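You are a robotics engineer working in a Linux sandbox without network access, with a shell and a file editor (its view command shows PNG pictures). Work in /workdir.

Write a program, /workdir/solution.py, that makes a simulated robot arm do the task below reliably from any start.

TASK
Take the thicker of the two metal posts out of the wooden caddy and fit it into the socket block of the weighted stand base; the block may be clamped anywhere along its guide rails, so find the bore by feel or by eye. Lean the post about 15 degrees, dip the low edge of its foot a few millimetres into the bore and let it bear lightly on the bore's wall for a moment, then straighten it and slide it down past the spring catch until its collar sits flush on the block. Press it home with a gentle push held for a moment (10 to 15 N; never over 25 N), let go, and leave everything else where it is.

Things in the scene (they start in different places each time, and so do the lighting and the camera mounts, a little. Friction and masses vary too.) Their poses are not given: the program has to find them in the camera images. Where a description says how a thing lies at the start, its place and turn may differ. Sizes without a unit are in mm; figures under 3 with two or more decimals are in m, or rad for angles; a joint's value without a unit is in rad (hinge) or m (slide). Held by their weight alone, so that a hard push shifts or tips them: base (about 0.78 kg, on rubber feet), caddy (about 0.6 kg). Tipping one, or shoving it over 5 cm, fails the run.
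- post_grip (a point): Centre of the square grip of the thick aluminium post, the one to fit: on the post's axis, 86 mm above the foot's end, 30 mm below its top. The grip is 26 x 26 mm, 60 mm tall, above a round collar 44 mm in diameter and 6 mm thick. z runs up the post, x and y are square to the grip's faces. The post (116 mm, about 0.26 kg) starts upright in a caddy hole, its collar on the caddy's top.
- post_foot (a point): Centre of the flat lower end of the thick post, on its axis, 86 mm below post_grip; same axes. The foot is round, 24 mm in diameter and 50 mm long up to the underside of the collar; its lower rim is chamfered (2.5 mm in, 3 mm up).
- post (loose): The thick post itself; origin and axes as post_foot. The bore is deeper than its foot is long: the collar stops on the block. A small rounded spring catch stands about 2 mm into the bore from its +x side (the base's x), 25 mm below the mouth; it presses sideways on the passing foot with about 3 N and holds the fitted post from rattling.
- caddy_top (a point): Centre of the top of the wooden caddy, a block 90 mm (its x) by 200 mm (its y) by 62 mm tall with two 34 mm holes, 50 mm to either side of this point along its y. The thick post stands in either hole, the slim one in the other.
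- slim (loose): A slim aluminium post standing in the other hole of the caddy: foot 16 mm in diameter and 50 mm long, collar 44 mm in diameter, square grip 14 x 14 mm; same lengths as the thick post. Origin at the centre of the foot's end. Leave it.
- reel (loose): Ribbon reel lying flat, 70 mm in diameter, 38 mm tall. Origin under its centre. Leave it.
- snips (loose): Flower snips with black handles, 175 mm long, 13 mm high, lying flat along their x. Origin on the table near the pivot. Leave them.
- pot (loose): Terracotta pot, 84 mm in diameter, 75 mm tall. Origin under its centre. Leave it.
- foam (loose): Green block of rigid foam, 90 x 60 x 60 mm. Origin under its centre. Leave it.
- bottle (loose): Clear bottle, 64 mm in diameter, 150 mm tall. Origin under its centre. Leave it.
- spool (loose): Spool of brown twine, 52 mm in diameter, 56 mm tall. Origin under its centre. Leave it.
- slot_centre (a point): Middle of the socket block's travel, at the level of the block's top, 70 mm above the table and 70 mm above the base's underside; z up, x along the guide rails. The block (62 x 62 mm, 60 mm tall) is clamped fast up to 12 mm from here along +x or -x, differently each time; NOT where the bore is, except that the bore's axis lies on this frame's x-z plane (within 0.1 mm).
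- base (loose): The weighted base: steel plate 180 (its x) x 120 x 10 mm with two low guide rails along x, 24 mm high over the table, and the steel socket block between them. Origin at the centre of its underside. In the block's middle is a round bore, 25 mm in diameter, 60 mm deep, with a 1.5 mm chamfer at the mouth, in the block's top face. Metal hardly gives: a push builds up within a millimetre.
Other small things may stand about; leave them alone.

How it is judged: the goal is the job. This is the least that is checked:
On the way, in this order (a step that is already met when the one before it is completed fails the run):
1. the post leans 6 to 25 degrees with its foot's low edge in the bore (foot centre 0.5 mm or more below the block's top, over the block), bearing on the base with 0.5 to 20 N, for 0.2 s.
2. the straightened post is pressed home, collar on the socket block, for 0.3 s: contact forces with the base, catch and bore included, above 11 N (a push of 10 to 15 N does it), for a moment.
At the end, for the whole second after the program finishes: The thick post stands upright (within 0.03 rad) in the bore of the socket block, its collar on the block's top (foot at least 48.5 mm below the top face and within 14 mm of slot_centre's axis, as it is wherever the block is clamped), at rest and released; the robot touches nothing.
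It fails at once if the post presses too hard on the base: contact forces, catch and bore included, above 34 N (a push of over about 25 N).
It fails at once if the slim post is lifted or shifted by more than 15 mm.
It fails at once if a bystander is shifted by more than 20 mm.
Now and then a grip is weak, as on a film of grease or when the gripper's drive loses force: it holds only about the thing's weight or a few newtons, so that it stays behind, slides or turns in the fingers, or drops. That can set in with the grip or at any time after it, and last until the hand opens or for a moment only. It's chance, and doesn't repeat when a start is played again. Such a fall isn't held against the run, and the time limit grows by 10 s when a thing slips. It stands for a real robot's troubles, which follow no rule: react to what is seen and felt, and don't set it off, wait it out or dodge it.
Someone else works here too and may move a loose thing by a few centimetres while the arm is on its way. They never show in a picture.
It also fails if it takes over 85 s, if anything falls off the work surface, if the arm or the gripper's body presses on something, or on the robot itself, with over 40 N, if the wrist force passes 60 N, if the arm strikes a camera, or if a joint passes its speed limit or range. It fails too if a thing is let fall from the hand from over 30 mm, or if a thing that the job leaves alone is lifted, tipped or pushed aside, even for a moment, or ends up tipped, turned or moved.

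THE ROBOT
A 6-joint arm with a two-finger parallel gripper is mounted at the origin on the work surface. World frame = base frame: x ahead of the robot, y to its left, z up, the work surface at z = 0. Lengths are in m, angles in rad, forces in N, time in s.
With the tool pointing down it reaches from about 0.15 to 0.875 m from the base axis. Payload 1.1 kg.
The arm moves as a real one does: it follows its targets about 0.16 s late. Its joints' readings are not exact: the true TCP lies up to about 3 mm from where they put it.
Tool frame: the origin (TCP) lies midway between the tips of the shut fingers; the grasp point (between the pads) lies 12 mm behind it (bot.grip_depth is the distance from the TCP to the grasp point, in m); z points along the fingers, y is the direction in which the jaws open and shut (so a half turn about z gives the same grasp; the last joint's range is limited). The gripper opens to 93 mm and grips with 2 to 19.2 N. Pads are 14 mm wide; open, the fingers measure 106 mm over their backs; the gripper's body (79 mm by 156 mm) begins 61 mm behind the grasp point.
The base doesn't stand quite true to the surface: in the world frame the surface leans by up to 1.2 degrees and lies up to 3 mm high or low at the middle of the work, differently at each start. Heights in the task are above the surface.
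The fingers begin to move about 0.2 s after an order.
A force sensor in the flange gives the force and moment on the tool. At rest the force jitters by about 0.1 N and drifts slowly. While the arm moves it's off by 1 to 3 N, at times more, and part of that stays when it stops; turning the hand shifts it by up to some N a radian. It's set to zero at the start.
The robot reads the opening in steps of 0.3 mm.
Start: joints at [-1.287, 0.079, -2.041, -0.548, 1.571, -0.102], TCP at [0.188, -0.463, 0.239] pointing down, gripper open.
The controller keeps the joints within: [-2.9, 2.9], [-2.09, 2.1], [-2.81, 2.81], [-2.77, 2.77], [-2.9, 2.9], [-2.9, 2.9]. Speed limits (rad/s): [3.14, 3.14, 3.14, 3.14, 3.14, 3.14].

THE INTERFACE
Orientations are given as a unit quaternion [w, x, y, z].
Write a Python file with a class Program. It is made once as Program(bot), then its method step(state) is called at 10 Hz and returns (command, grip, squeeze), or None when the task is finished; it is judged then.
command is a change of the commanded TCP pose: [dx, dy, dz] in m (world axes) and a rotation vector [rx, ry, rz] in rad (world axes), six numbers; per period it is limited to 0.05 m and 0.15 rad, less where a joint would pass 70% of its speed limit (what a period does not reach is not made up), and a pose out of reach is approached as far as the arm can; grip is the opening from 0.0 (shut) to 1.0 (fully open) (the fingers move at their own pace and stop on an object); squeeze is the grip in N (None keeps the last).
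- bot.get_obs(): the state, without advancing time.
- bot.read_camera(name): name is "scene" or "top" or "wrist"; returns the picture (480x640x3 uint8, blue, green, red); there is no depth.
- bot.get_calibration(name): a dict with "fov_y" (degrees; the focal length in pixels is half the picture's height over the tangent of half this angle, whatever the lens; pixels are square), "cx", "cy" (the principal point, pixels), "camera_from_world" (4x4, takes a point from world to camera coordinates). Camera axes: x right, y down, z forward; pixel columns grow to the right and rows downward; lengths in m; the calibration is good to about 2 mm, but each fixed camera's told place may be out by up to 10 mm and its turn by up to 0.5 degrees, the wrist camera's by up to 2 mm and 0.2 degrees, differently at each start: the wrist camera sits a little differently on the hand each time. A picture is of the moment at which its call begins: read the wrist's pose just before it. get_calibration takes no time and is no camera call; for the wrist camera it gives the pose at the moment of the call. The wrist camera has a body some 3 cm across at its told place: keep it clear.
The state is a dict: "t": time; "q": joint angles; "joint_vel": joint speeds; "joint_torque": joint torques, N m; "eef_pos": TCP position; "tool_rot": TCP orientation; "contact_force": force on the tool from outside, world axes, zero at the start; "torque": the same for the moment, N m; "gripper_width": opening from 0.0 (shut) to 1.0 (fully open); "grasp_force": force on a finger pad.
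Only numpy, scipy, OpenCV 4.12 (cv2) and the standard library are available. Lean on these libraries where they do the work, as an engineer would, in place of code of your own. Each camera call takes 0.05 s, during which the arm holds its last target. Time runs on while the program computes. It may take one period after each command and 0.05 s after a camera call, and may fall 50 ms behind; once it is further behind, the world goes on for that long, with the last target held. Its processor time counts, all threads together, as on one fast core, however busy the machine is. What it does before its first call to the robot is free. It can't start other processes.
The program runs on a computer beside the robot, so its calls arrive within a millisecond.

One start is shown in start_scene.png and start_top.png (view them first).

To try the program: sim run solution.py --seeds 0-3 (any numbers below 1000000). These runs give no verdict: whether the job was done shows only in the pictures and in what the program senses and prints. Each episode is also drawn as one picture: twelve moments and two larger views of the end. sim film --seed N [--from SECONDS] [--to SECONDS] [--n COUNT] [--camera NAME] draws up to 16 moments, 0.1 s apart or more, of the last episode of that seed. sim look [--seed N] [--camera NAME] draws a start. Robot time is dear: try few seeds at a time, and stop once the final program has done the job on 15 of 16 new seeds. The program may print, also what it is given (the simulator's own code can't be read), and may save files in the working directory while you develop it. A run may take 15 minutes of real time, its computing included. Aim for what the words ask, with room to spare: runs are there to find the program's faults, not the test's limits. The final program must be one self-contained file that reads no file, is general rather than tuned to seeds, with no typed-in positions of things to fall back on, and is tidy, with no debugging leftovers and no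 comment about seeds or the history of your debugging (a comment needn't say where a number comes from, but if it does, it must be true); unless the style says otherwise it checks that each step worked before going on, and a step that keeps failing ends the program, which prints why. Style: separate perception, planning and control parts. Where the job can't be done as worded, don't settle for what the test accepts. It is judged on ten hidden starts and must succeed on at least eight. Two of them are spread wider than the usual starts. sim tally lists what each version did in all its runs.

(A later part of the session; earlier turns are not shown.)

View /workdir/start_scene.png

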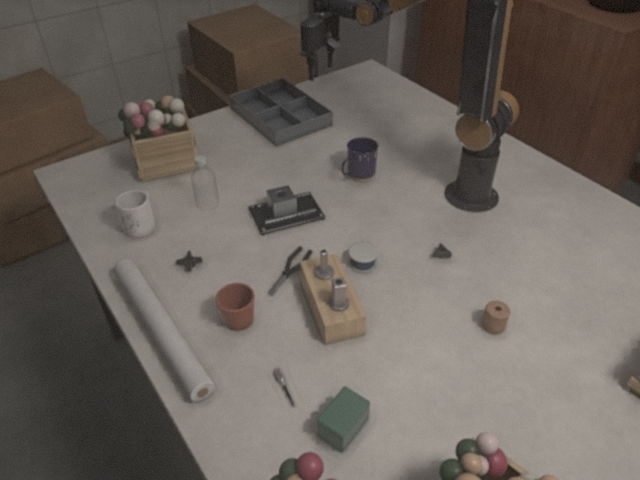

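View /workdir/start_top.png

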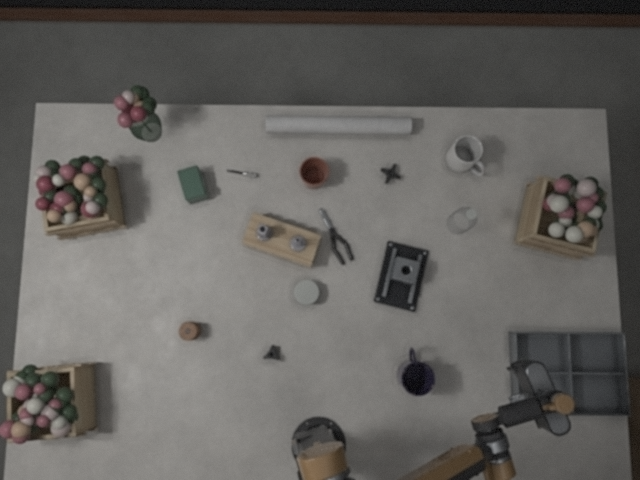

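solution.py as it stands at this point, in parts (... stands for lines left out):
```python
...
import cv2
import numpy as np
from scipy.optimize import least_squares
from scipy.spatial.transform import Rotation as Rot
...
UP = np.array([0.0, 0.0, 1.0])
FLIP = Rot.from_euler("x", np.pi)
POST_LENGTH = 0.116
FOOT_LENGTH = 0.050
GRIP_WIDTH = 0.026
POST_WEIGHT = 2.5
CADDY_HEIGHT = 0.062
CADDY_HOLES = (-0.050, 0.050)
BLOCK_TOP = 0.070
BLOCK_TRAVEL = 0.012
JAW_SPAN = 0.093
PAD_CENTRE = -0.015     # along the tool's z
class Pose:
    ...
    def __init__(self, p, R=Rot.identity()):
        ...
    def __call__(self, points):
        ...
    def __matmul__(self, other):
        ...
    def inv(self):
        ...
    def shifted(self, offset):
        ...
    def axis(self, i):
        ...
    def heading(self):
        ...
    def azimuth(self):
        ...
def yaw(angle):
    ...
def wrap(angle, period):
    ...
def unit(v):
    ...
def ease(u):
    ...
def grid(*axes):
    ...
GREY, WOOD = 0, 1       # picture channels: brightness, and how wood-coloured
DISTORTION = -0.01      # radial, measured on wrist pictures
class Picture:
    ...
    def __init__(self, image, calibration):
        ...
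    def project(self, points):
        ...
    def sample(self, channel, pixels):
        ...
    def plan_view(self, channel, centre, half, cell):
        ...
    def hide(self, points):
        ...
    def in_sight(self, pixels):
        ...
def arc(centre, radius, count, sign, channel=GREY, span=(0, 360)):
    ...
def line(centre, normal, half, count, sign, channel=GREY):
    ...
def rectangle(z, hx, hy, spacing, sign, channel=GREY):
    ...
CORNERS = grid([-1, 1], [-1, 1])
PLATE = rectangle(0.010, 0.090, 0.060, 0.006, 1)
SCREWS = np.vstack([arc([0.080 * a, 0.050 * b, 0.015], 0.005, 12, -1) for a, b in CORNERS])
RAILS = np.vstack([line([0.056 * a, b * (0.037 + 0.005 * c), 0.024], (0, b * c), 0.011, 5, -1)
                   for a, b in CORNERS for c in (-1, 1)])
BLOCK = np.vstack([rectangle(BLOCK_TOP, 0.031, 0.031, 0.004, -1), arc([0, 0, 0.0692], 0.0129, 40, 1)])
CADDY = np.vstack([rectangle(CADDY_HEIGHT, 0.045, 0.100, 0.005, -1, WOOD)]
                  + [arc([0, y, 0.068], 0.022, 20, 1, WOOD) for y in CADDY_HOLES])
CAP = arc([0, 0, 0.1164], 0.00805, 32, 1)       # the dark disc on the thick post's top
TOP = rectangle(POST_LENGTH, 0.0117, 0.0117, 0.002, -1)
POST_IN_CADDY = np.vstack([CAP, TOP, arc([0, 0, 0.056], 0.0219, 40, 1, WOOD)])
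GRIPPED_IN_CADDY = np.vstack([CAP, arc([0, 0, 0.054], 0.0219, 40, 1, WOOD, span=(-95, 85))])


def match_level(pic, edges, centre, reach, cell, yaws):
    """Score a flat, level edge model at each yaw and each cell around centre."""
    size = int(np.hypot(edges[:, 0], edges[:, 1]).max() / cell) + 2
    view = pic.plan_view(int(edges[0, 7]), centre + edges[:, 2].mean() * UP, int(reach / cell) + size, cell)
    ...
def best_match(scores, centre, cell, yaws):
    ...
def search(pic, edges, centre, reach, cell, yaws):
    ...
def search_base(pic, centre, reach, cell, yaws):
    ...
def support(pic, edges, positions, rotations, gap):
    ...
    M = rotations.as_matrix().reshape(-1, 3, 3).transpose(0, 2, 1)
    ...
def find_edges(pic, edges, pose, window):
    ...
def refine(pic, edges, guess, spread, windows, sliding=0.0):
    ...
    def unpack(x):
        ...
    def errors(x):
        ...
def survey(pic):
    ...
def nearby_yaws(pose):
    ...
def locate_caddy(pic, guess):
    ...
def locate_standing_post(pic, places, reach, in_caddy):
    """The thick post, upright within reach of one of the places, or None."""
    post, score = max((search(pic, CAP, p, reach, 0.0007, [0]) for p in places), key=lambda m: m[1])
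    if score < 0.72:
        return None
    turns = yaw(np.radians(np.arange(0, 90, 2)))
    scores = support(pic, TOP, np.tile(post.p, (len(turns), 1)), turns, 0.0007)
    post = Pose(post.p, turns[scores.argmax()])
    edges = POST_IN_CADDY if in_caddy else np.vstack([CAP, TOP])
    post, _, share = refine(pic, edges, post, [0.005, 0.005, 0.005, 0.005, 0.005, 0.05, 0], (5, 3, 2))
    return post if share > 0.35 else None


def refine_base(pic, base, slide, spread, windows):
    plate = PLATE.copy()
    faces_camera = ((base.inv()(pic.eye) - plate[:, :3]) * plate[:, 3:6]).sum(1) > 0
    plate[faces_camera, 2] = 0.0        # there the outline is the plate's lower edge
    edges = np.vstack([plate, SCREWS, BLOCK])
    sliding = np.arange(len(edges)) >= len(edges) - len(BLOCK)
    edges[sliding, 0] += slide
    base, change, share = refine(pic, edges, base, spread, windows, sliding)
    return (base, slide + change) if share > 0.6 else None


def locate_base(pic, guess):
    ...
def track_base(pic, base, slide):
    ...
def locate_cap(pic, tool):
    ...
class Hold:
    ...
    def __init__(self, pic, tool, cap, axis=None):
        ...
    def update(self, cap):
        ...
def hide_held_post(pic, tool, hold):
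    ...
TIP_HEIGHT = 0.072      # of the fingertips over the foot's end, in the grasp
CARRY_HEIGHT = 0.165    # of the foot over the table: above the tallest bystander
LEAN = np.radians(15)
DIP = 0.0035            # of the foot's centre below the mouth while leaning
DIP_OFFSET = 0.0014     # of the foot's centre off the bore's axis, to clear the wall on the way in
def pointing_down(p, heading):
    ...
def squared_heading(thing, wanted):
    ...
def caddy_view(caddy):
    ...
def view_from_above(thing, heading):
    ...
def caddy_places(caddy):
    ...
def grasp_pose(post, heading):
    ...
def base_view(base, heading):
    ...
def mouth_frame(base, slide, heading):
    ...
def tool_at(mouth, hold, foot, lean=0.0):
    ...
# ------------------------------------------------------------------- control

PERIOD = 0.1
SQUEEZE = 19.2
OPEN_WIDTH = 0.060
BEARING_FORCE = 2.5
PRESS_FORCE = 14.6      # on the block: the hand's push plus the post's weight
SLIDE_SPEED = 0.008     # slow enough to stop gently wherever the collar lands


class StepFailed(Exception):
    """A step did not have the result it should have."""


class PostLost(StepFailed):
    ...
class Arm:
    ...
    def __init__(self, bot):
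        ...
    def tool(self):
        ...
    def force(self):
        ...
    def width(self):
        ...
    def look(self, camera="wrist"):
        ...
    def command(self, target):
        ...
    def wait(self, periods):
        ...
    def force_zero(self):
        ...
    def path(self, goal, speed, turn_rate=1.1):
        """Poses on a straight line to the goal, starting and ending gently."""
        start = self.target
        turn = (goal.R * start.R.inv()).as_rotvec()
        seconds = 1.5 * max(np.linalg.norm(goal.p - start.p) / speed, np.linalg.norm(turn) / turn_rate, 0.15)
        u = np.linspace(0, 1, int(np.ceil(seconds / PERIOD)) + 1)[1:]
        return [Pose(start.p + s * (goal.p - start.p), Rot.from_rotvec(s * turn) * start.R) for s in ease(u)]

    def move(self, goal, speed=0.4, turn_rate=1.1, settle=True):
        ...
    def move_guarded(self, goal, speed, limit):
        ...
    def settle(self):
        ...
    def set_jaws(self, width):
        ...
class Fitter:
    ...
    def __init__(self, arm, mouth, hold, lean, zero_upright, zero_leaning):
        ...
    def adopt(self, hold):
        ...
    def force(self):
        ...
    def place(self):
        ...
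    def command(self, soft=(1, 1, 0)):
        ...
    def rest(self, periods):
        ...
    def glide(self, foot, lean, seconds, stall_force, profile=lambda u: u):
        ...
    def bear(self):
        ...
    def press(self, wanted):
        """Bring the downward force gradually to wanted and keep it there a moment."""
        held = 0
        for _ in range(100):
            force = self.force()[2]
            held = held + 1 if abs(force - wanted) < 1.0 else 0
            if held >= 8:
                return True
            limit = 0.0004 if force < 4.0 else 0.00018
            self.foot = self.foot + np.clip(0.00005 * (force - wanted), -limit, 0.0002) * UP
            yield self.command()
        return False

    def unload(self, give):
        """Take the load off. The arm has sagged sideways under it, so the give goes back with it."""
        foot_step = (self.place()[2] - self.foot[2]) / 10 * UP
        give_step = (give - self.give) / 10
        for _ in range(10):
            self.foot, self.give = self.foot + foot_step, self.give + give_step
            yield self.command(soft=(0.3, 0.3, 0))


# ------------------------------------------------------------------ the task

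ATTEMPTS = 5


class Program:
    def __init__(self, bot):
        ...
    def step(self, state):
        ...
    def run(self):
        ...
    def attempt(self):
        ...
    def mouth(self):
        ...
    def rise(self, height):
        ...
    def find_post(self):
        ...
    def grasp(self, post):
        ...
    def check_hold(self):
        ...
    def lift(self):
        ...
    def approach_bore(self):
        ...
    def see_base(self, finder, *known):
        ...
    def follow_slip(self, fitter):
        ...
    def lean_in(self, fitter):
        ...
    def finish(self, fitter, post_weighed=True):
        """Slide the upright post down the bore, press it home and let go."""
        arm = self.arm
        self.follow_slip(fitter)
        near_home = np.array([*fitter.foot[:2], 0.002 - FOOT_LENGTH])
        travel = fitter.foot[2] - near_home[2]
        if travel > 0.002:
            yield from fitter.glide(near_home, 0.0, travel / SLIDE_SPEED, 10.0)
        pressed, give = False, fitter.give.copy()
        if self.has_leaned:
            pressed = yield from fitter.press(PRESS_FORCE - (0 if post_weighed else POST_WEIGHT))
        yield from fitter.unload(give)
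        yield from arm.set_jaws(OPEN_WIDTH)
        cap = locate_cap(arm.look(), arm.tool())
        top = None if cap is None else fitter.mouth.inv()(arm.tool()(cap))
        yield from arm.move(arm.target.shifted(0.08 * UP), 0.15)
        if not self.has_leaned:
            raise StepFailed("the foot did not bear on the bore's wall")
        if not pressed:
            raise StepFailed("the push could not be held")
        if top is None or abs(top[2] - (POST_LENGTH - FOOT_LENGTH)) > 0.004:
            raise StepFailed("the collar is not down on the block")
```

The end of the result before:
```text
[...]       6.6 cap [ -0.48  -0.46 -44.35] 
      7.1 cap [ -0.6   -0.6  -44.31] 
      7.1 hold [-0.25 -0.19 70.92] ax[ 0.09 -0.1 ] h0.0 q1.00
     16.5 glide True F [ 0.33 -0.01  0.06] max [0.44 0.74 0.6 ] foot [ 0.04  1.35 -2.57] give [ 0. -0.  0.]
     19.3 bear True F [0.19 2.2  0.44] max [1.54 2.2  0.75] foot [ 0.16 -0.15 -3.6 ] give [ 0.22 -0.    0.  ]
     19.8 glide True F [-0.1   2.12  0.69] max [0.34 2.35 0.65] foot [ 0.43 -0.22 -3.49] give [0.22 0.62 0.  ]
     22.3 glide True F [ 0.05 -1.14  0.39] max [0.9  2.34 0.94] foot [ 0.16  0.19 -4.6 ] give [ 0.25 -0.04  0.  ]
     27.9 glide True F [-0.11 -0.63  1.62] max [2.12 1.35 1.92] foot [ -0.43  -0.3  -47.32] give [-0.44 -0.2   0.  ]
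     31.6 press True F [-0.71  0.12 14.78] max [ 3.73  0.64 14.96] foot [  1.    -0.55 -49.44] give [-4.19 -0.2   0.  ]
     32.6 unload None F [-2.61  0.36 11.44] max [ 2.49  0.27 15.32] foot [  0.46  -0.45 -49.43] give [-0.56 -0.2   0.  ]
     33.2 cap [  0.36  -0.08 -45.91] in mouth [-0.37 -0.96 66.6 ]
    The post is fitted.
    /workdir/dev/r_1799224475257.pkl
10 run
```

```bash
cd /workdir; python3 -c "
import pickle,numpy as np
np.set_printoptions(precision=2,suppress=True,linewidth=200)
for f,a,b in (('dev/r_1799224464250.pkl',6.9,16),('dev/r_1799224464250.pkl',19.8,21.5),('dev/r_1799224488828.pkl',13.3,15.2)):
  _,_,S=pickle.load(open(f,'rb'))
  for s in S:
    if a<s['t']<b and not 10<s['t']<13.3: print('%.1f'%s['t'],s['eef_pos']*1e3,s['contact_force'],'%.1f %.1f'%(s['gripper_width']*93,s['grasp_force']))
  print()
"; grep -A45 "^seed 14" dev/o.txt | grep locate_
```

```text
6.9 [657.85 235.8   80.75] [ 1.    0.52 -0.16] 60.1 0.0
7.1 [657.86 235.82  80.76] [0.52 0.67 0.08] 60.1 0.0
7.2 [657.84 235.8   80.63] [1.15 0.63 0.03] 60.1 0.0
7.3 [657.67 235.77  80.33] [0.96 0.56 0.03] 41.7 0.0
7.4 [657.65 235.78  80.27] [1.07 0.59 0.6 ] 25.7 19.2
7.5 [657.64 235.78  80.25] [ 1.    0.71 -0.1 ] 25.7 19.2
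7.6 [657.66 235.79  80.29] [ 1.18  0.69 -0.22] 25.7 19.2
7.7 [657.22 235.63  80.29] [ 1.94  0.13 -1.89] 25.7 19.2
7.8 [656.08 235.32  82.94] [ 0.89  0.4  -2.52] 25.7 19.2
7.9 [655.76 235.25  89.72] [ 0.22  0.31 -2.5 ] 25.7 19.2
8.0 [656.78 235.53  98.05] [ 1.15  1.72 -1.21] 25.7 19.2
8.1 [657.34 235.67 103.43] [ 1.16  0.57 -2.08] 25.7 19.2
8.2 [657.3  235.67 104.92] [ 1.16  0.62 -2.49] 25.7 19.2
8.3 [657.13 235.64 104.88] [ 0.97  0.56 -2.4 ] 25.7 19.2
8.4 [657.21 235.65 104.97] [ 0.79  0.62 -2.32] 25.7 19.2
8.6 [657.3  235.63 105.05] [ 0.92  0.67 -2.38] 25.7 19.2
8.7 [657.43 235.67 105.15] [ 0.84  0.46 -2.53] 25.7 19.2
8.8 [658.31 235.88 104.53] [ 0.96  0.36 -1.4 ] 25.7 19.2
8.9 [658.83 235.98 100.86] [ 0.93  0.19 -2.01] 25.7 19.2
9.0 [658.56 235.9   95.72] [ 0.98  0.52 -2.42] 25.7 19.2
9.1 [658.28 235.78  91.25] [ 0.6   0.89 -2.16] 25.7 19.2
9.2 [658.2  235.73  88.71] [ 1.32  0.28 -2.42] 25.7 19.2
9.3 [658.27 235.75  88.  ] [ 1.11  0.25 -2.4 ] 25.7 19.2
9.4 [658.33 235.82  88.02] [ 0.96  0.15 -2.22] 25.7 19.2
9.5 [658.22 236.06  87.99] [ 1.2   0.29 -2.16] 25.7 19.2
9.6 [658.13 236.25  88.01] [ 0.99  0.39 -2.13] 25.7 19.2
9.7 [658.09 236.29  87.97] [ 1.    0.25 -1.89] 25.7 19.2
9.8 [658.38 236.43  88.28] [0.51 0.26 0.81] 44.1 0.0
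9.9 [658.33 236.43  88.22] [ 0.84  0.34 -0.19] 57.9 0.0
10.0 [658.36 236.46  88.26] [ 0.57  0.14 -0.06] 59.8 0.0
13.4 [658.01 236.45 107.16] [ 0.95 -0.   -0.82] 60.1 0.0
13.5 [657.99 236.23  98.47] [ 1.02 -0.86  0.02] 60.1 0.0
13.6 [657.95 236.03  90.83] [ 1.22 -0.51 -0.98] 60.1 0.0
13.7 [657.89 235.89  85.02] [ 0.73  0.34 -0.31] 60.1 0.0
13.8 [657.87 235.78  81.71] [ 0.2   0.08 -0.2 ] 60.1 0.0
13.9 [658.03 235.79  80.89] [ 0.45  0.02 -0.08] 60.1 0.0
14.0 [658.17 235.8   80.94] [0.55 0.25 0.08] 60.1 0.0
14.1 [658.18 235.82  80.93] [0.72 0.35 0.14] 60.1 0.0
14.2 [658.2  235.8   80.95] [ 0.5   0.29 -0.06] 60.1 0.0
14.3 [658.19 235.82  80.93] [0.7  0.3  0.07] 60.1 0.0
14.4 [658.16 235.78  80.74] [0.74 0.1  0.06] 41.7 0.0
14.5 [658.2  235.79  80.71] [0.48 0.27 0.48] 34.4 19.2
14.6 [658.21 235.82  80.76] [0.61 0.44 0.63] 34.4 19.2
14.8 [658.2  235.82  80.73] [0.46 0.14 0.75] 34.4 19.2
14.9 [658.21 235.79  80.75] [0.5  0.33 0.48] 34.4 19.2
15.0 [658.14 235.79  80.65] [ 0.12 -0.07 -0.32] 51.7 0.0
15.1 [658.14 235.81  80.67] [ 0.47 -0.24  0.05] 59.0 0.0
15.2 [658.15 235.78  80.66] [ 0.34 -0.07  0.07] 59.8 0.0
15.3 [658.1  235.77  80.63] [ 0.43 -0.05  0.26] 60.1 0.0
15.4 [657.98 235.74  80.54] [ 0.67  0.13 -0.03] 60.1 0.0
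15.5 [656.93 235.44  81.07] [ 0.68  0.25 -0.44] 60.1 0.0
15.6 [656.26 235.26  89.26] [ 1.12 -0.83 -0.86] 60.1 0.0
15.7 [657.2  235.52 106.08] [ 0.53  1.3  -0.04] 60.1 0.0
15.8 [657.68 235.66 126.55] [ 0.05  1.96 -0.92] 60.1 0.0
15.9 [657.93 235.73 148.83] [ 1.3   0.32 -0.83] 60.1 0.0
16.0 [658.12 235.76 171.19] [ 0.37  0.29 -0.21] 60.1 0.0

19.9 [657.91 234.41  81.37] [ 0.81 -0.11 -0.1 ] 60.1 0.0
20.0 [657.91 234.42  81.37] [ 0.69  0.12 -0.04] 60.1 0.0
20.1 [657.86 234.4   81.14] [0.38 0.33 0.19] 41.7 0.0
20.2 [657.93 234.43  81.18] [0.37 0.24 1.02] 33.0 16.9
20.3 [657.93 234.42  81.17] [ 0.47 -0.08  0.99] 33.0 16.9
20.5 [657.66 234.16  80.65] [ 0.54 -0.12 -0.15] 25.7 19.2
20.6 [657.65 234.15  80.63] [0.6  0.03 0.49] 25.7 19.2
20.7 [657.63 234.17  80.61] [ 0.74  0.26 -0.2 ] 44.1 0.0
20.8 [657.65 234.15  80.63] [0.6  0.21 0.07] 57.9 0.0
20.9 [657.62 234.16  80.61] [0.42 0.2  0.03] 59.8 0.0
21.0 [657.65 234.16  80.64] [ 0.43  0.23 -0.14] 60.1 0.0
21.1 [657.54 234.13  80.55] [0.79 0.07 0.13] 60.1 0.0
21.2 [656.51 233.86  81.27] [ 0.27 -0.02 -1.3 ] 60.1 0.0
21.3 [656.15 233.74  89.8 ] [-0.22  0.19 -1.59] 60.1 0.0
21.4 [657.1  234.01 106.65] [ 0.55  0.18 -0.33] 60.1 0.0
21.5 [657.56 234.14 127.  ] [ 1.11  0.69 -1.06] 60.1 0.0

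13.3 [471.06 195.37  82.24] [ 1.2  -2.73  0.75] 60.1 0.0
13.5 [471.01 195.34  82.1 ] [ 1.04 -2.78  0.38] 60.1 0.0
13.6 [470.99 195.32  82.05] [ 0.83 -2.89  0.47] 60.1 0.0
13.7 [470.97 195.33  82.01] [ 1.1  -2.89  0.47] 41.7 0.0
13.8 [470.99 195.33  82.  ] [ 1.35 -2.64  0.15] 25.7 19.2
13.9 [470.98 195.34  82.  ] [ 0.94 -2.64  0.49] 25.7 19.2
14.0 [470.97 195.37  82.  ] [ 0.84 -2.29  0.3 ] 26.0 9.0
14.1 [470.15 195.11  82.11] [ 1.4  -2.62 -0.81] 26.0 8.9
14.2 [469.31 194.87  85.77] [ 1.13 -2.16 -1.64] 26.0 8.9
14.3 [469.79 194.92  92.99] [ 0.25 -3.54 -1.86] 26.0 8.9
14.4 [470.57 195.03 100.39] [ 1.25 -2.31 -0.77] 26.0 8.9
14.5 [471.04 195.11 105.15] [ 0.96 -2.91 -1.25] 26.0 8.9
14.6 [471.07 195.11 106.63] [ 1.35 -3.3  -1.88] 26.0 8.9
14.7 [471.02 195.11 106.73] [ 1.46 -2.96 -1.85] 26.0 8.9
14.8 [471.03 195.12 106.74] [ 1.55 -2.85 -1.58] 26.0 8.9
15.0 [471.03 195.11 106.73] [ 1.72 -2.71 -1.55] 26.0 8.9
15.1 [471.03 195.13 106.73] [ 1.36 -2.92 -1.73] 26.0 8.9
15.2 [471.19 195.14 106.85] [ 0.91 -2.71 -1.4 ] 26.0 8.9

      4.4 locate_caddy [650. 286.   0.] ax[0. 0.] h9.0  q0.00
      4.4 locate_standing_post [657.51 236.81   9.57] ax[-0.09  0.12] h13.8  q0.88
      5.5 locate_standing_post [658.24 236.42   9.13] ax[-0.31 -0.08] h14.3  q0.81
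     11.6 locate_caddy [650. 286.   0.] ax[0. 0.] h9.0  q0.00
     11.6 locate_standing_post [657.77 236.75   7.89] ax[-0.18  0.07] h13.7  q0.88
     12.6 locate_standing_post [658.77 236.44   9.36] ax[-0.41 -0.13] h72.7  q0.56
     17.3 locate_caddy [650. 286.   0.] ax[0. 0.] h9.0  q0.00
     17.3 locate_standing_post [657.51 235.59   8.87] ax[-0.17  0.05] h13.3  q0.90
     18.3 locate_standing_post [658.35 235.03   9.76] ax[-0.33 -0.05] h75.7  q0.59
     22.9 locate_caddy [652. 284.   0.] ax[0. 0.] h9.0  q0.00
     22.9 locate_standing_post [661.79 232.74   9.43] ax[-0.06  0.1 ] h76.1  q0.78
     23.9 locate_standing_post [662.27 232.96   9.47] ax[-0.31  0.01] h77.0  q0.84
     30.3 locate_base [ 406.67 -267.82   -0.42] ax[-0.52  0.55] h24.2 | 0.0072 mouth [ 412.64 -264.18   69.6 ] q0.95
```

```bash
cd /workdir; cat > dev/t9.py <<'E'
import sys,pickle,glob; sys.path.insert(0,'.')
from solution import *
np.set_printoptions(precision=2,suppress=True,linewidth=200)
def T(st): return Pose(st['eef_pos'],Rot.from_quat(st['tool_rot'],scalar_first=True))
M={'in':rectangle(.116,.0117,.0117,.001,-1),'in0':rectangle(.116,.0117,.0117,.001,0),'out0':rectangle(.116,.013,.013,.001,0),'wood':rectangle(.116,.0127,.0127,.001,1,WOOD)}
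ims=[]
for f in sorted(glob.glob('dev/r_*')):
    sh,_,_=pickle.load(open(f,'rb')); cad=survey(Picture(*sh[0][1:3]))[0]
    for nm,im,cal,st in sh[1:]:
        if st['gripper_width']<.6 or st['eef_pos'][2]<.125 or np.linalg.norm(st['eef_pos'][:2]-cad.p[:2])>.1: continue
        pic=Picture(im,cal); cad=locate_caddy(pic,cad) or cad
        P=locate_standing_post(pic,caddy_places(cad),.016,True)
        if P is None: print('none'); continue
        P2,_,_=refine(pic,np.vstack([CAP,POST_IN_CADDY[-40:]]),P,[.005,.005,.005,.005,.005,0,0],(3,2))
        a=np.arange(0,90,1.); turns=yaw(np.radians(a)); o=''
        S={k:support(pic,E,np.tile(P2.p,(90,1)),Rot.from_rotvec(np.cross(UP,P2.axis(2)))*turns,.0006) for k,E in M.items()}
        S['sum']=S['in']+S['out0']+S['wood']
        for k,s in S.items():
            i=s.argmax(); o+=' %s %2d %.2f |'%(k,i,s[i]-s[abs(wrap(a-i,90))>12].max())
        print(f[-10:-4],'%.2f'%st['eef_pos'][2],'%4.1f'%(np.degrees(P.heading())%90),o)
        u=pic.project(P(POST_LENGTH*UP)); w=int(.024*pic.focal/np.linalg.norm(P(POST_LENGTH*UP)-pic.eye))
        ims.append(cv2.resize(cv2.getRectSubPix(im,(2*w,2*w),tuple(u)),(190,190),interpolation=cv2.INTER_CUBIC))
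while len(ims)%10: ims.append(ims[0]*0)
cv2.imwrite('dev/m.png',np.vstack([np.hstack(ims[i:i+10]) for i in range(0,len(ims),10)]))
E
python3 dev/t9.py
```

View /workdir/dev/m.png

```text
996844 0.24  9.5  in  9 0.42 | in0  9 0.27 | out0  1 0.01 | wood  9 0.17 | sum  6 0.33 |
996844 0.14  9.8  in 10 0.68 | in0 10 0.22 | out0 16 0.02 | wood 10 0.23 | sum 12 0.83 |
001604 0.24 41.9  in 41 0.39 | in0 41 0.23 | out0 47 0.02 | wood 37 0.09 | sum 39 0.43 |
001604 0.14 41.5  in 39 0.47 | in0 43 0.19 | out0 34 0.06 | wood 46 0.16 | sum 42 0.52 |
004365 0.24 65.8  in 68 0.34 | in0 66 0.11 | out0 67 0.15 | wood 66 0.11 | sum 67 0.60 |
004365 0.14 27.7  in 67 0.31 | in0 58 0.01 | out0 69 0.21 | wood 61 0.09 | sum 67 0.66 |
005097 0.24 56.5  in 56 0.45 | in0 56 0.19 | out0 60 0.08 | wood 53 0.08 | sum 56 0.60 |
005097 0.14 56.5  in 58 0.29 | in0 55 0.18 | out0 55 0.19 | wood 61 0.04 | sum 59 0.47 |
276362 0.24 83.7  in 83 0.39 | in0 83 0.20 | out0 78 0.05 | wood 84 0.12 | sum 82 0.48 |
276362 0.14 83.9  in 83 0.62 | in0 83 0.26 | out0 75 0.00 | wood 84 0.24 | sum 85 0.78 |
278093 0.24 65.8  in 68 0.34 | in0 66 0.11 | out0 67 0.15 | wood 66 0.11 | sum 67 0.60 |
278093 0.14  7.7  in 67 0.13 | in0 60 0.00 | out0 69 0.17 | wood 62 0.08 | sum 67 0.47 |
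278093 0.24 65.6  in 68 0.34 | in0 65 0.16 | out0 68 0.13 | wood 66 0.12 | sum 68 0.59 |
278093 0.14  9.0  in 66 0.33 | in0 60 0.02 | out0 69 0.20 | wood 63 0.10 | sum 66 0.73 |
278649 0.24 56.6  in 57 0.42 | in0 57 0.19 | out0 60 0.08 | wood 53 0.08 | sum 56 0.60 |
278649 0.14 56.5  in 58 0.27 | in0 56 0.20 | out0 55 0.17 | wood 61 0.02 | sum 56 0.57 |
279239 0.24  9.4  in  9 0.42 | in0  9 0.27 | out0  1 0.01 | wood  9 0.17 | sum  6 0.34 |
279239 0.14  9.8  in 10 0.67 | in0 10 0.22 | out0 15 0.01 | wood 10 0.25 | sum 13 0.75 |
317277 0.24 63.8  in 63 0.50 | in0 63 0.25 | out0 55 0.04 | wood 63 0.12 | sum 62 0.60 |
317277 0.14 62.8  in 63 0.61 | in0 63 0.22 | out0 67 0.00 | wood 64 0.23 | sum 66 0.59 |
317797 0.24 42.9  in 43 0.31 | in0 43 0.19 | out0 51 0.04 | wood 43 0.11 | sum 45 0.36 |
317797 0.14 42.7  in 44 0.53 | in0 44 0.20 | out0 31 0.01 | wood 43 0.20 | sum 43 0.76 |
397504 0.24 70.5  in 71 0.36 | in0 71 0.24 | out0 65 0.00 | wood 71 0.15 | sum 72 0.46 |
397504 0.14 70.6  in 71 0.61 | in0 71 0.26 | out0 76 0.02 | wood 72 0.20 | sum 73 0.63 |
398065 0.24 65.4  in 66 0.44 | in0 66 0.21 | out0 72 0.01 | wood 65 0.15 | sum 69 0.39 |
398065 0.14 65.8  in 66 0.52 | in0 62 0.07 | out0 65 0.17 | wood 69 0.15 | sum 66 0.85 |
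398211 0.24 88.8  in 89 0.37 | in0 89 0.28 | out0  2 0.06 | wood 88 0.14 | sum  1 0.43 |
398211 0.14 89.4  in  0 0.72 | in0  0 0.23 | out0 88 0.09 | wood 88 0.20 | sum  0 1.02 |
400918 0.24  8.4  in  6 0.32 | in0 10 0.09 | out0  5 0.09 | wood  7 0.12 | sum  6 0.52 |
400918 0.15  7.5  in 10 0.32 | in0  7 0.26 | out0  7 0.09 | wood  9 0.11 | sum  8 0.55 |
436618 0.24 48.4  in 46 0.15 | in0 41 0.01 | out0 49 0.15 | wood 49 0.08 | sum 48 0.38 |
436618 0.14 48.1  in 50 0.41 | in0 45 0.10 | out0 50 0.16 | wood 53 0.05 | sum 50 0.66 |
437950 0.24 78.3  in 78 0.42 | in0 78 0.24 | out0 70 0.02 | wood 78 0.10 | sum 77 0.49 |
437950 0.15 76.9  in 78 0.46 | in0 78 0.24 | out0 77 0.01 | wood 80 0.15 | sum 77 0.66 |
464250 0.24 13.8  in 13 0.38 | in0 13 0.14 | out0 10 0.09 | wood 13 0.09 | sum 11 0.47 |
464250 0.14 14.2  in 14 0.35 | in0 14 0.14 | out0 15 0.15 | wood 19 0.06 | sum 14 0.58 |
464250 0.24 13.7  in 13 0.36 | in0 12 0.10 | out0 11 0.06 | wood 13 0.11 | sum 12 0.57 |
464250 0.14 14.2  in 14 0.27 | in0 17 0.11 | out0 15 0.17 | wood 20 0.07 | sum 15 0.52 |
464250 0.24 13.3  in 13 0.40 | in0 13 0.10 | out0 16 0.05 | wood 13 0.10 | sum 13 0.56 |
464250 0.14 13.7  in 11 0.21 | in0 13 0.13 | out0 15 0.19 | wood 20 0.04 | sum 12 0.48 |
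464250 0.24 76.1  in 76 0.45 | in0 76 0.08 | out0 76 0.15 | wood 76 0.14 | sum 76 0.74 |
464250 0.14 76.6  in 79 0.30 | in0 70 0.13 | out0 77 0.09 | wood 75 0.14 | sum 78 0.53 |
473503 0.24 17.4  in 18 0.31 | in0 17 0.16 | out0 19 0.09 | wood 16 0.08 | sum 18 0.49 |
473503 0.14 17.8  in 16 0.33 | in0 16 0.10 | out0 21 0.10 | wood 23 0.04 | sum 18 0.50 |
475257 0.24 31.4  in 31 0.34 | in0 31 0.26 | out0 36 0.01 | wood 31 0.16 | sum 34 0.39 |
475257 0.15 30.7  in 33 0.49 | in0 29 0.21 | out0 32 0.07 | wood 32 0.16 | sum 33 0.74 |
488828 0.24 62.3  in 64 0.43 | in0 58 0.05 | out0 62 0.12 | wood 63 0.13 | sum 64 0.64 |
488828 0.14 63.2  in 63 0.62 | in0 63 0.21 | out0 62 0.12 | wood 66 0.09 | sum 63 0.88 |
488828 0.24 63.1  in 64 0.45 | in0 61 0.12 | out0 63 0.08 | wood 64 0.13 | sum 64 0.66 |
488828 0.14 63.6  in 64 0.63 | in0 64 0.19 | out0 64 0.16 | wood 66 0.11 | sum 64 0.96 |
488828 0.24 64.4  in 66 0.48 | in0 62 0.10 | out0 62 0.10 | wood 63 0.12 | sum 65 0.69 |
488828 0.14 64.3  in 65 0.65 | in0 65 0.19 | out0 64 0.18 | wood 66 0.12 | sum 64 1.02 |
```

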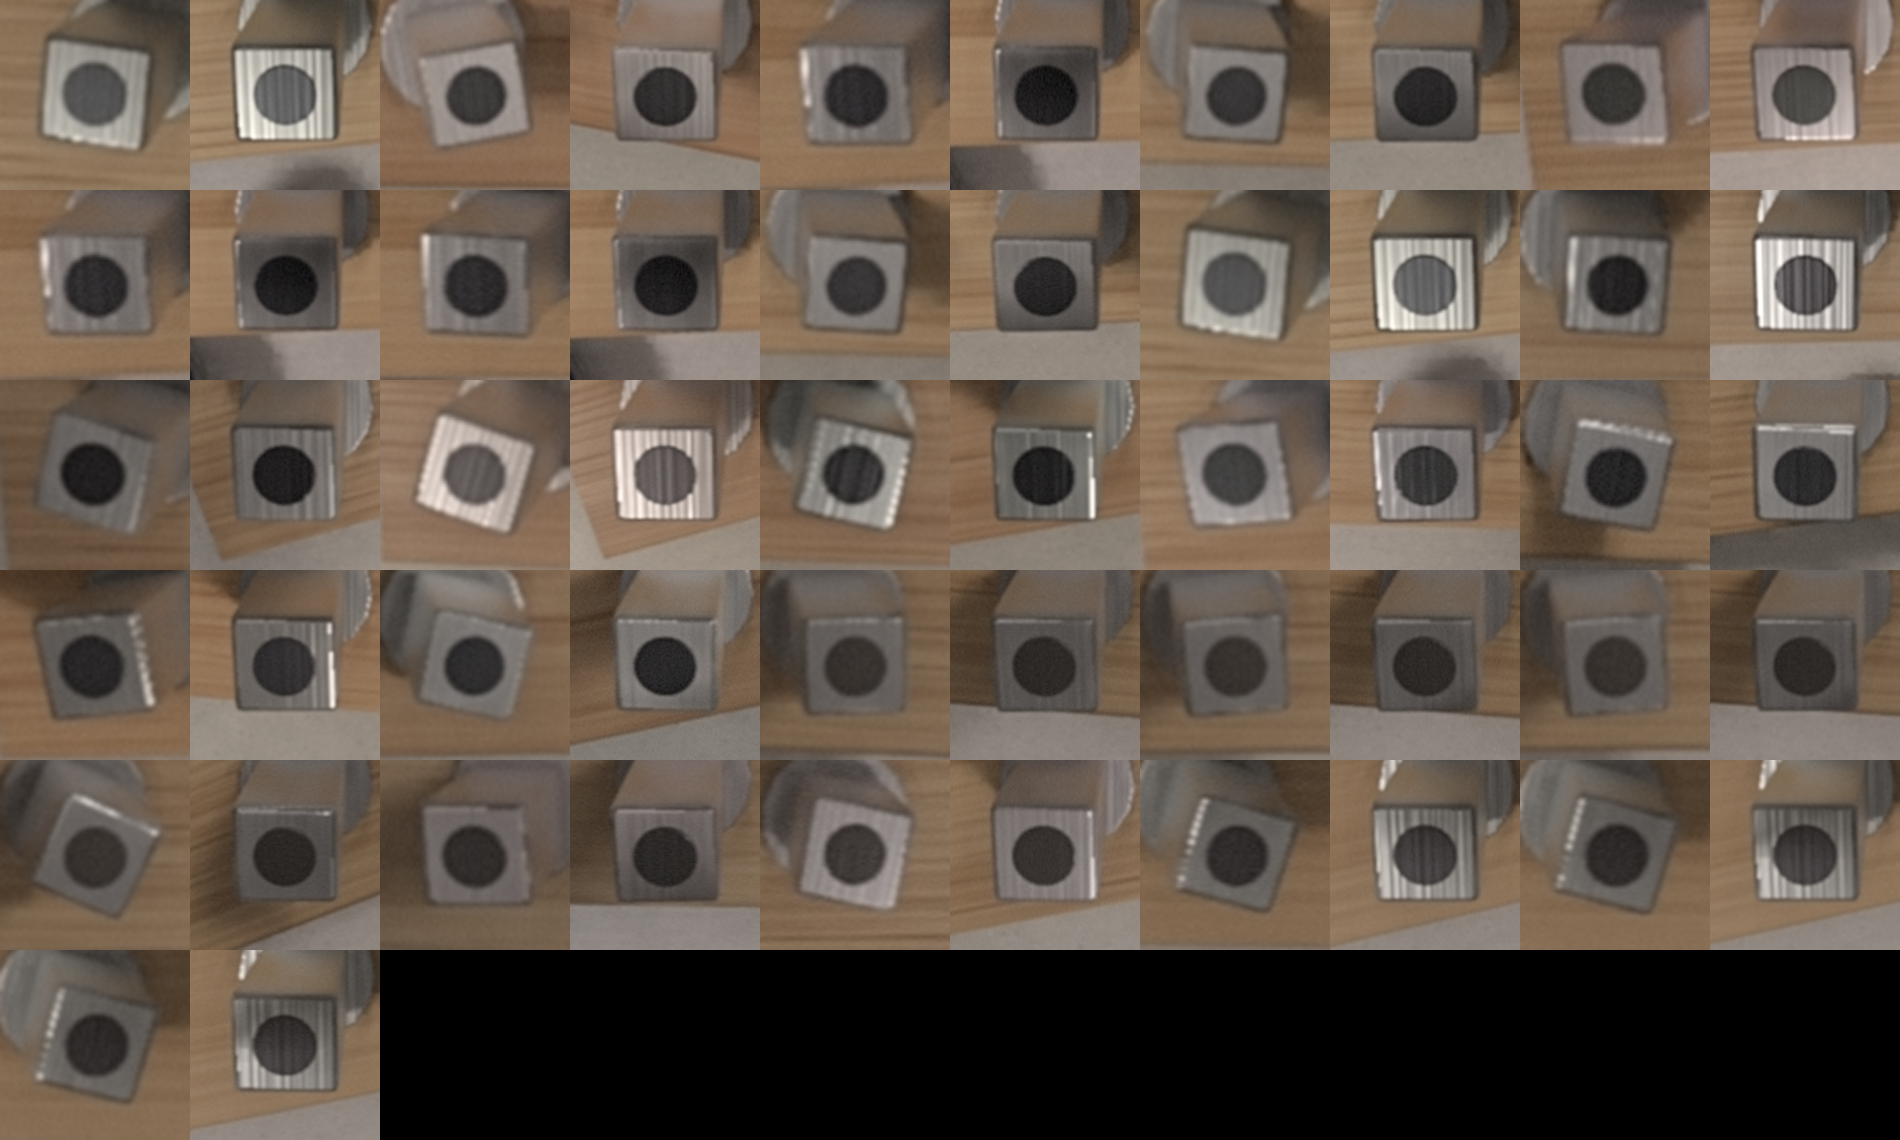

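```bash
cd /workdir; python3 - <<'E'
s=open('solution.py').read()
s=s.replace('''POST_IN_CADDY = np.vstack([CAP, TOP, arc([0, 0, 0.056], 0.0219, 40, 1, WOOD)])
''','''TOP_OUTLINE = np.vstack([TOP, rectangle(POST_LENGTH, 0.013, 0.013, 0.002, 0),
                         rectangle(POST_LENGTH, 0.0127, 0.0127, 0.002, 1, WOOD)])
POST_IN_CADDY = np.vstack([CAP, arc([0, 0, 0.056], 0.0219, 40, 1, WOOD)])
''')
a=s.index("    turns = yaw(np.radians(np.arange(0, 90, 2)))"); b=s.index("def refine_base")
s=s[:a]+'''    edges = POST_IN_CADDY if in_caddy else CAP
    tilt = 0.005 if in_caddy else 0.0
    post, _, _ = refine(pic, edges, post, [0.005, 0.005, 0.005, tilt, tilt, 0, 0], (5, 3, 2))
    turns = post.R * yaw(np.radians(np.arange(90)))
    scores = support(pic, TOP_OUTLINE, np.tile(post.p, (len(turns), 1)), turns, 0.0006)
    post = Pose(post.p, turns[scores.argmax()])
    post, _, share = refine(pic, np.vstack([edges, TOP]), post, [0.003, 0.003, 0.003, tilt, tilt, 0.02, 0], (2, 2))
    return post if share > 0.35 else None


'''+s[b:]
s=s.replace('''        seconds = 1.5 * max(np.linalg.norm(goal.p - start.p) / speed, np.linalg.norm(turn) / turn_rate, 0.15)
''','''        seconds = 1.5 * max(np.linalg.norm(goal.p - start.p) / speed, np.linalg.norm(turn) / turn_rate, 0.15)
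        if self.holding:
            seconds = max(seconds, np.sqrt(6 * abs(goal.p[2] - start.p[2]) / CARRY_ACCELERATION))
''')
s=s.replace("SLIDE_SPEED =","CARRY_ACCELERATION = 0.6    # vertical: adds little to the weight the pads must carry\nSLIDE_SPEED =")
a=s.index("    def unload"); b=s.index("# ------------------------------------------------------------------ the task")
s=s[:a]+'''    def unload(self, give, wanted):
        """Ease the force off to wanted. The arm sagged sideways under it, so the give goes back too."""
        give_step = (give - self.give) / 14
        for _ in range(14):
            self.foot = self.foot + np.clip(0.00005 * (self.force()[2] - wanted), 0, 0.0004) * UP
            self.give = self.give + give_step
            yield self.command(soft=(0.5, 0.5, 0))


'''+s[b:]
s=s.replace("fitter.unload(give)","fitter.unload(give, 4.0 if post_weighed else 1.5)").replace("abs(force - wanted) < 1.0","abs(force - wanted) < 1.2")
open('solution.py','w').write(s)
E
cat > dev/drop.py <<'E'

_P2=Program
class Program(_P2):
    def run(s):
        s.caddy,s.base=survey(s.arm.look('top')); s.arm.look('scene')
        first=s.arm.target
        post=yield from s.find_post(); yield from s.grasp(post); yield from s.lift()
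        goal=Pose([*s.base.p[:2],s.arm.target.p[2]],s.arm.target.R); P=s.arm.path(goal,.4); n=int(len(P)*np.random.uniform(.3,.6))
        for i,p in enumerate(P[:n+3]):
            if i==n: s.arm.holding=False; s.arm.opening=.5
            yield s.arm.command(p)
        yield from s.arm.wait(8); s.arm.look(); here=s.arm.target
        yield from s.arm.move(first); s.arm.look('top'); s.arm.look('scene')
E
cat solution.py dev/wrap.py dev/drop.py > dev/td.py; sim run dev/td.py --seeds 20-22 | grep -v "locate_\|survey\|track_\|printed"
```

```text
seed 20: ran (14.53 s, 0.53 s of it while the program computed)
  peaks (forces smoothed over 0.04 s; joint_speed as a share of its limit): {'wrist_N': 2.77, 'joint_speed': 0.3}; upsets: ['base was moved 26 mm at 11.6 s']
      6.3 cap [ -1.75  -0.86 -42.66] 
      6.9 cap [ -1.45  -0.3  -43.28] 
      6.9 hold [ 0.68  0.3  71.45] ax[-0.63 -0.13] h-0.0 q0.96
    /workdir/dev/r_1799224580901.pkl
seed 21: ran (9.2 s, 0.55 s of it while the program computed)
  peaks (forces smoothed over 0.04 s; joint_speed as a share of its limit): {'wrist_N': 1.93, 'joint_speed': 0.23}
      5.0 cap [  0.04  -0.81 -45.7 ] 
      5.6 cap [  0.29  -0.34 -46.29] 
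      5.6 hold [-0.14  0.56 69.43] ax[ 0.31 -0.41] h0.0 q0.99
      6.5 SLIP 23.9 [-0.14  0.95 93.32] ax[ 0.31 -0.41] h0.0 gf 15.5
    Traceback (most recent call last):
      File "/workdir/dev/td.py", line 873, in step
        try: r=super().step(st)
               ~~~~~~~~~~~~^^^^
      File "/workdir/dev/td.py", line 633, in step
        return next(self.steps, None)
      File "/workdir/dev/td.py", line 884, in run
        post=yield from s.find_post(); yield from s.grasp(post); yield from s.lift()
                                                                 ^^^^^^^^^^^^^^^^^^^
      File "/workdir/dev/td.py", line 742, in lift
        raise StepFailed("the post slipped as it was lifted")
    program.StepFailed: the post slipped as it was lifted
    
    /workdir/dev/r_1799224584268.pkl
seed 22: ran (15.17 s, 0.57 s of it while the program computed)
  peaks (forces smoothed over 0.04 s; joint_speed as a share of its limit): {'wrist_N': 2.48, 'joint_speed': 0.38}
      6.4 cap [ -0.39   0.71 -45.53] 
      6.9 cap [ -0.32   0.23 -45.72] 
      6.9 hold [ 0.37  0.03 69.85] ax[-0.2   0.16] h0.0 q1.00
    /workdir/dev/r_1799224582298.pkl
seed 20 drawn, picture: /workdir/pics/film_29_20.png
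seed 21 drawn, picture: /workdir/pics/film_29_21.png
seed 22 drawn, picture: /workdir/pics/film_29_22.png
3 run
```

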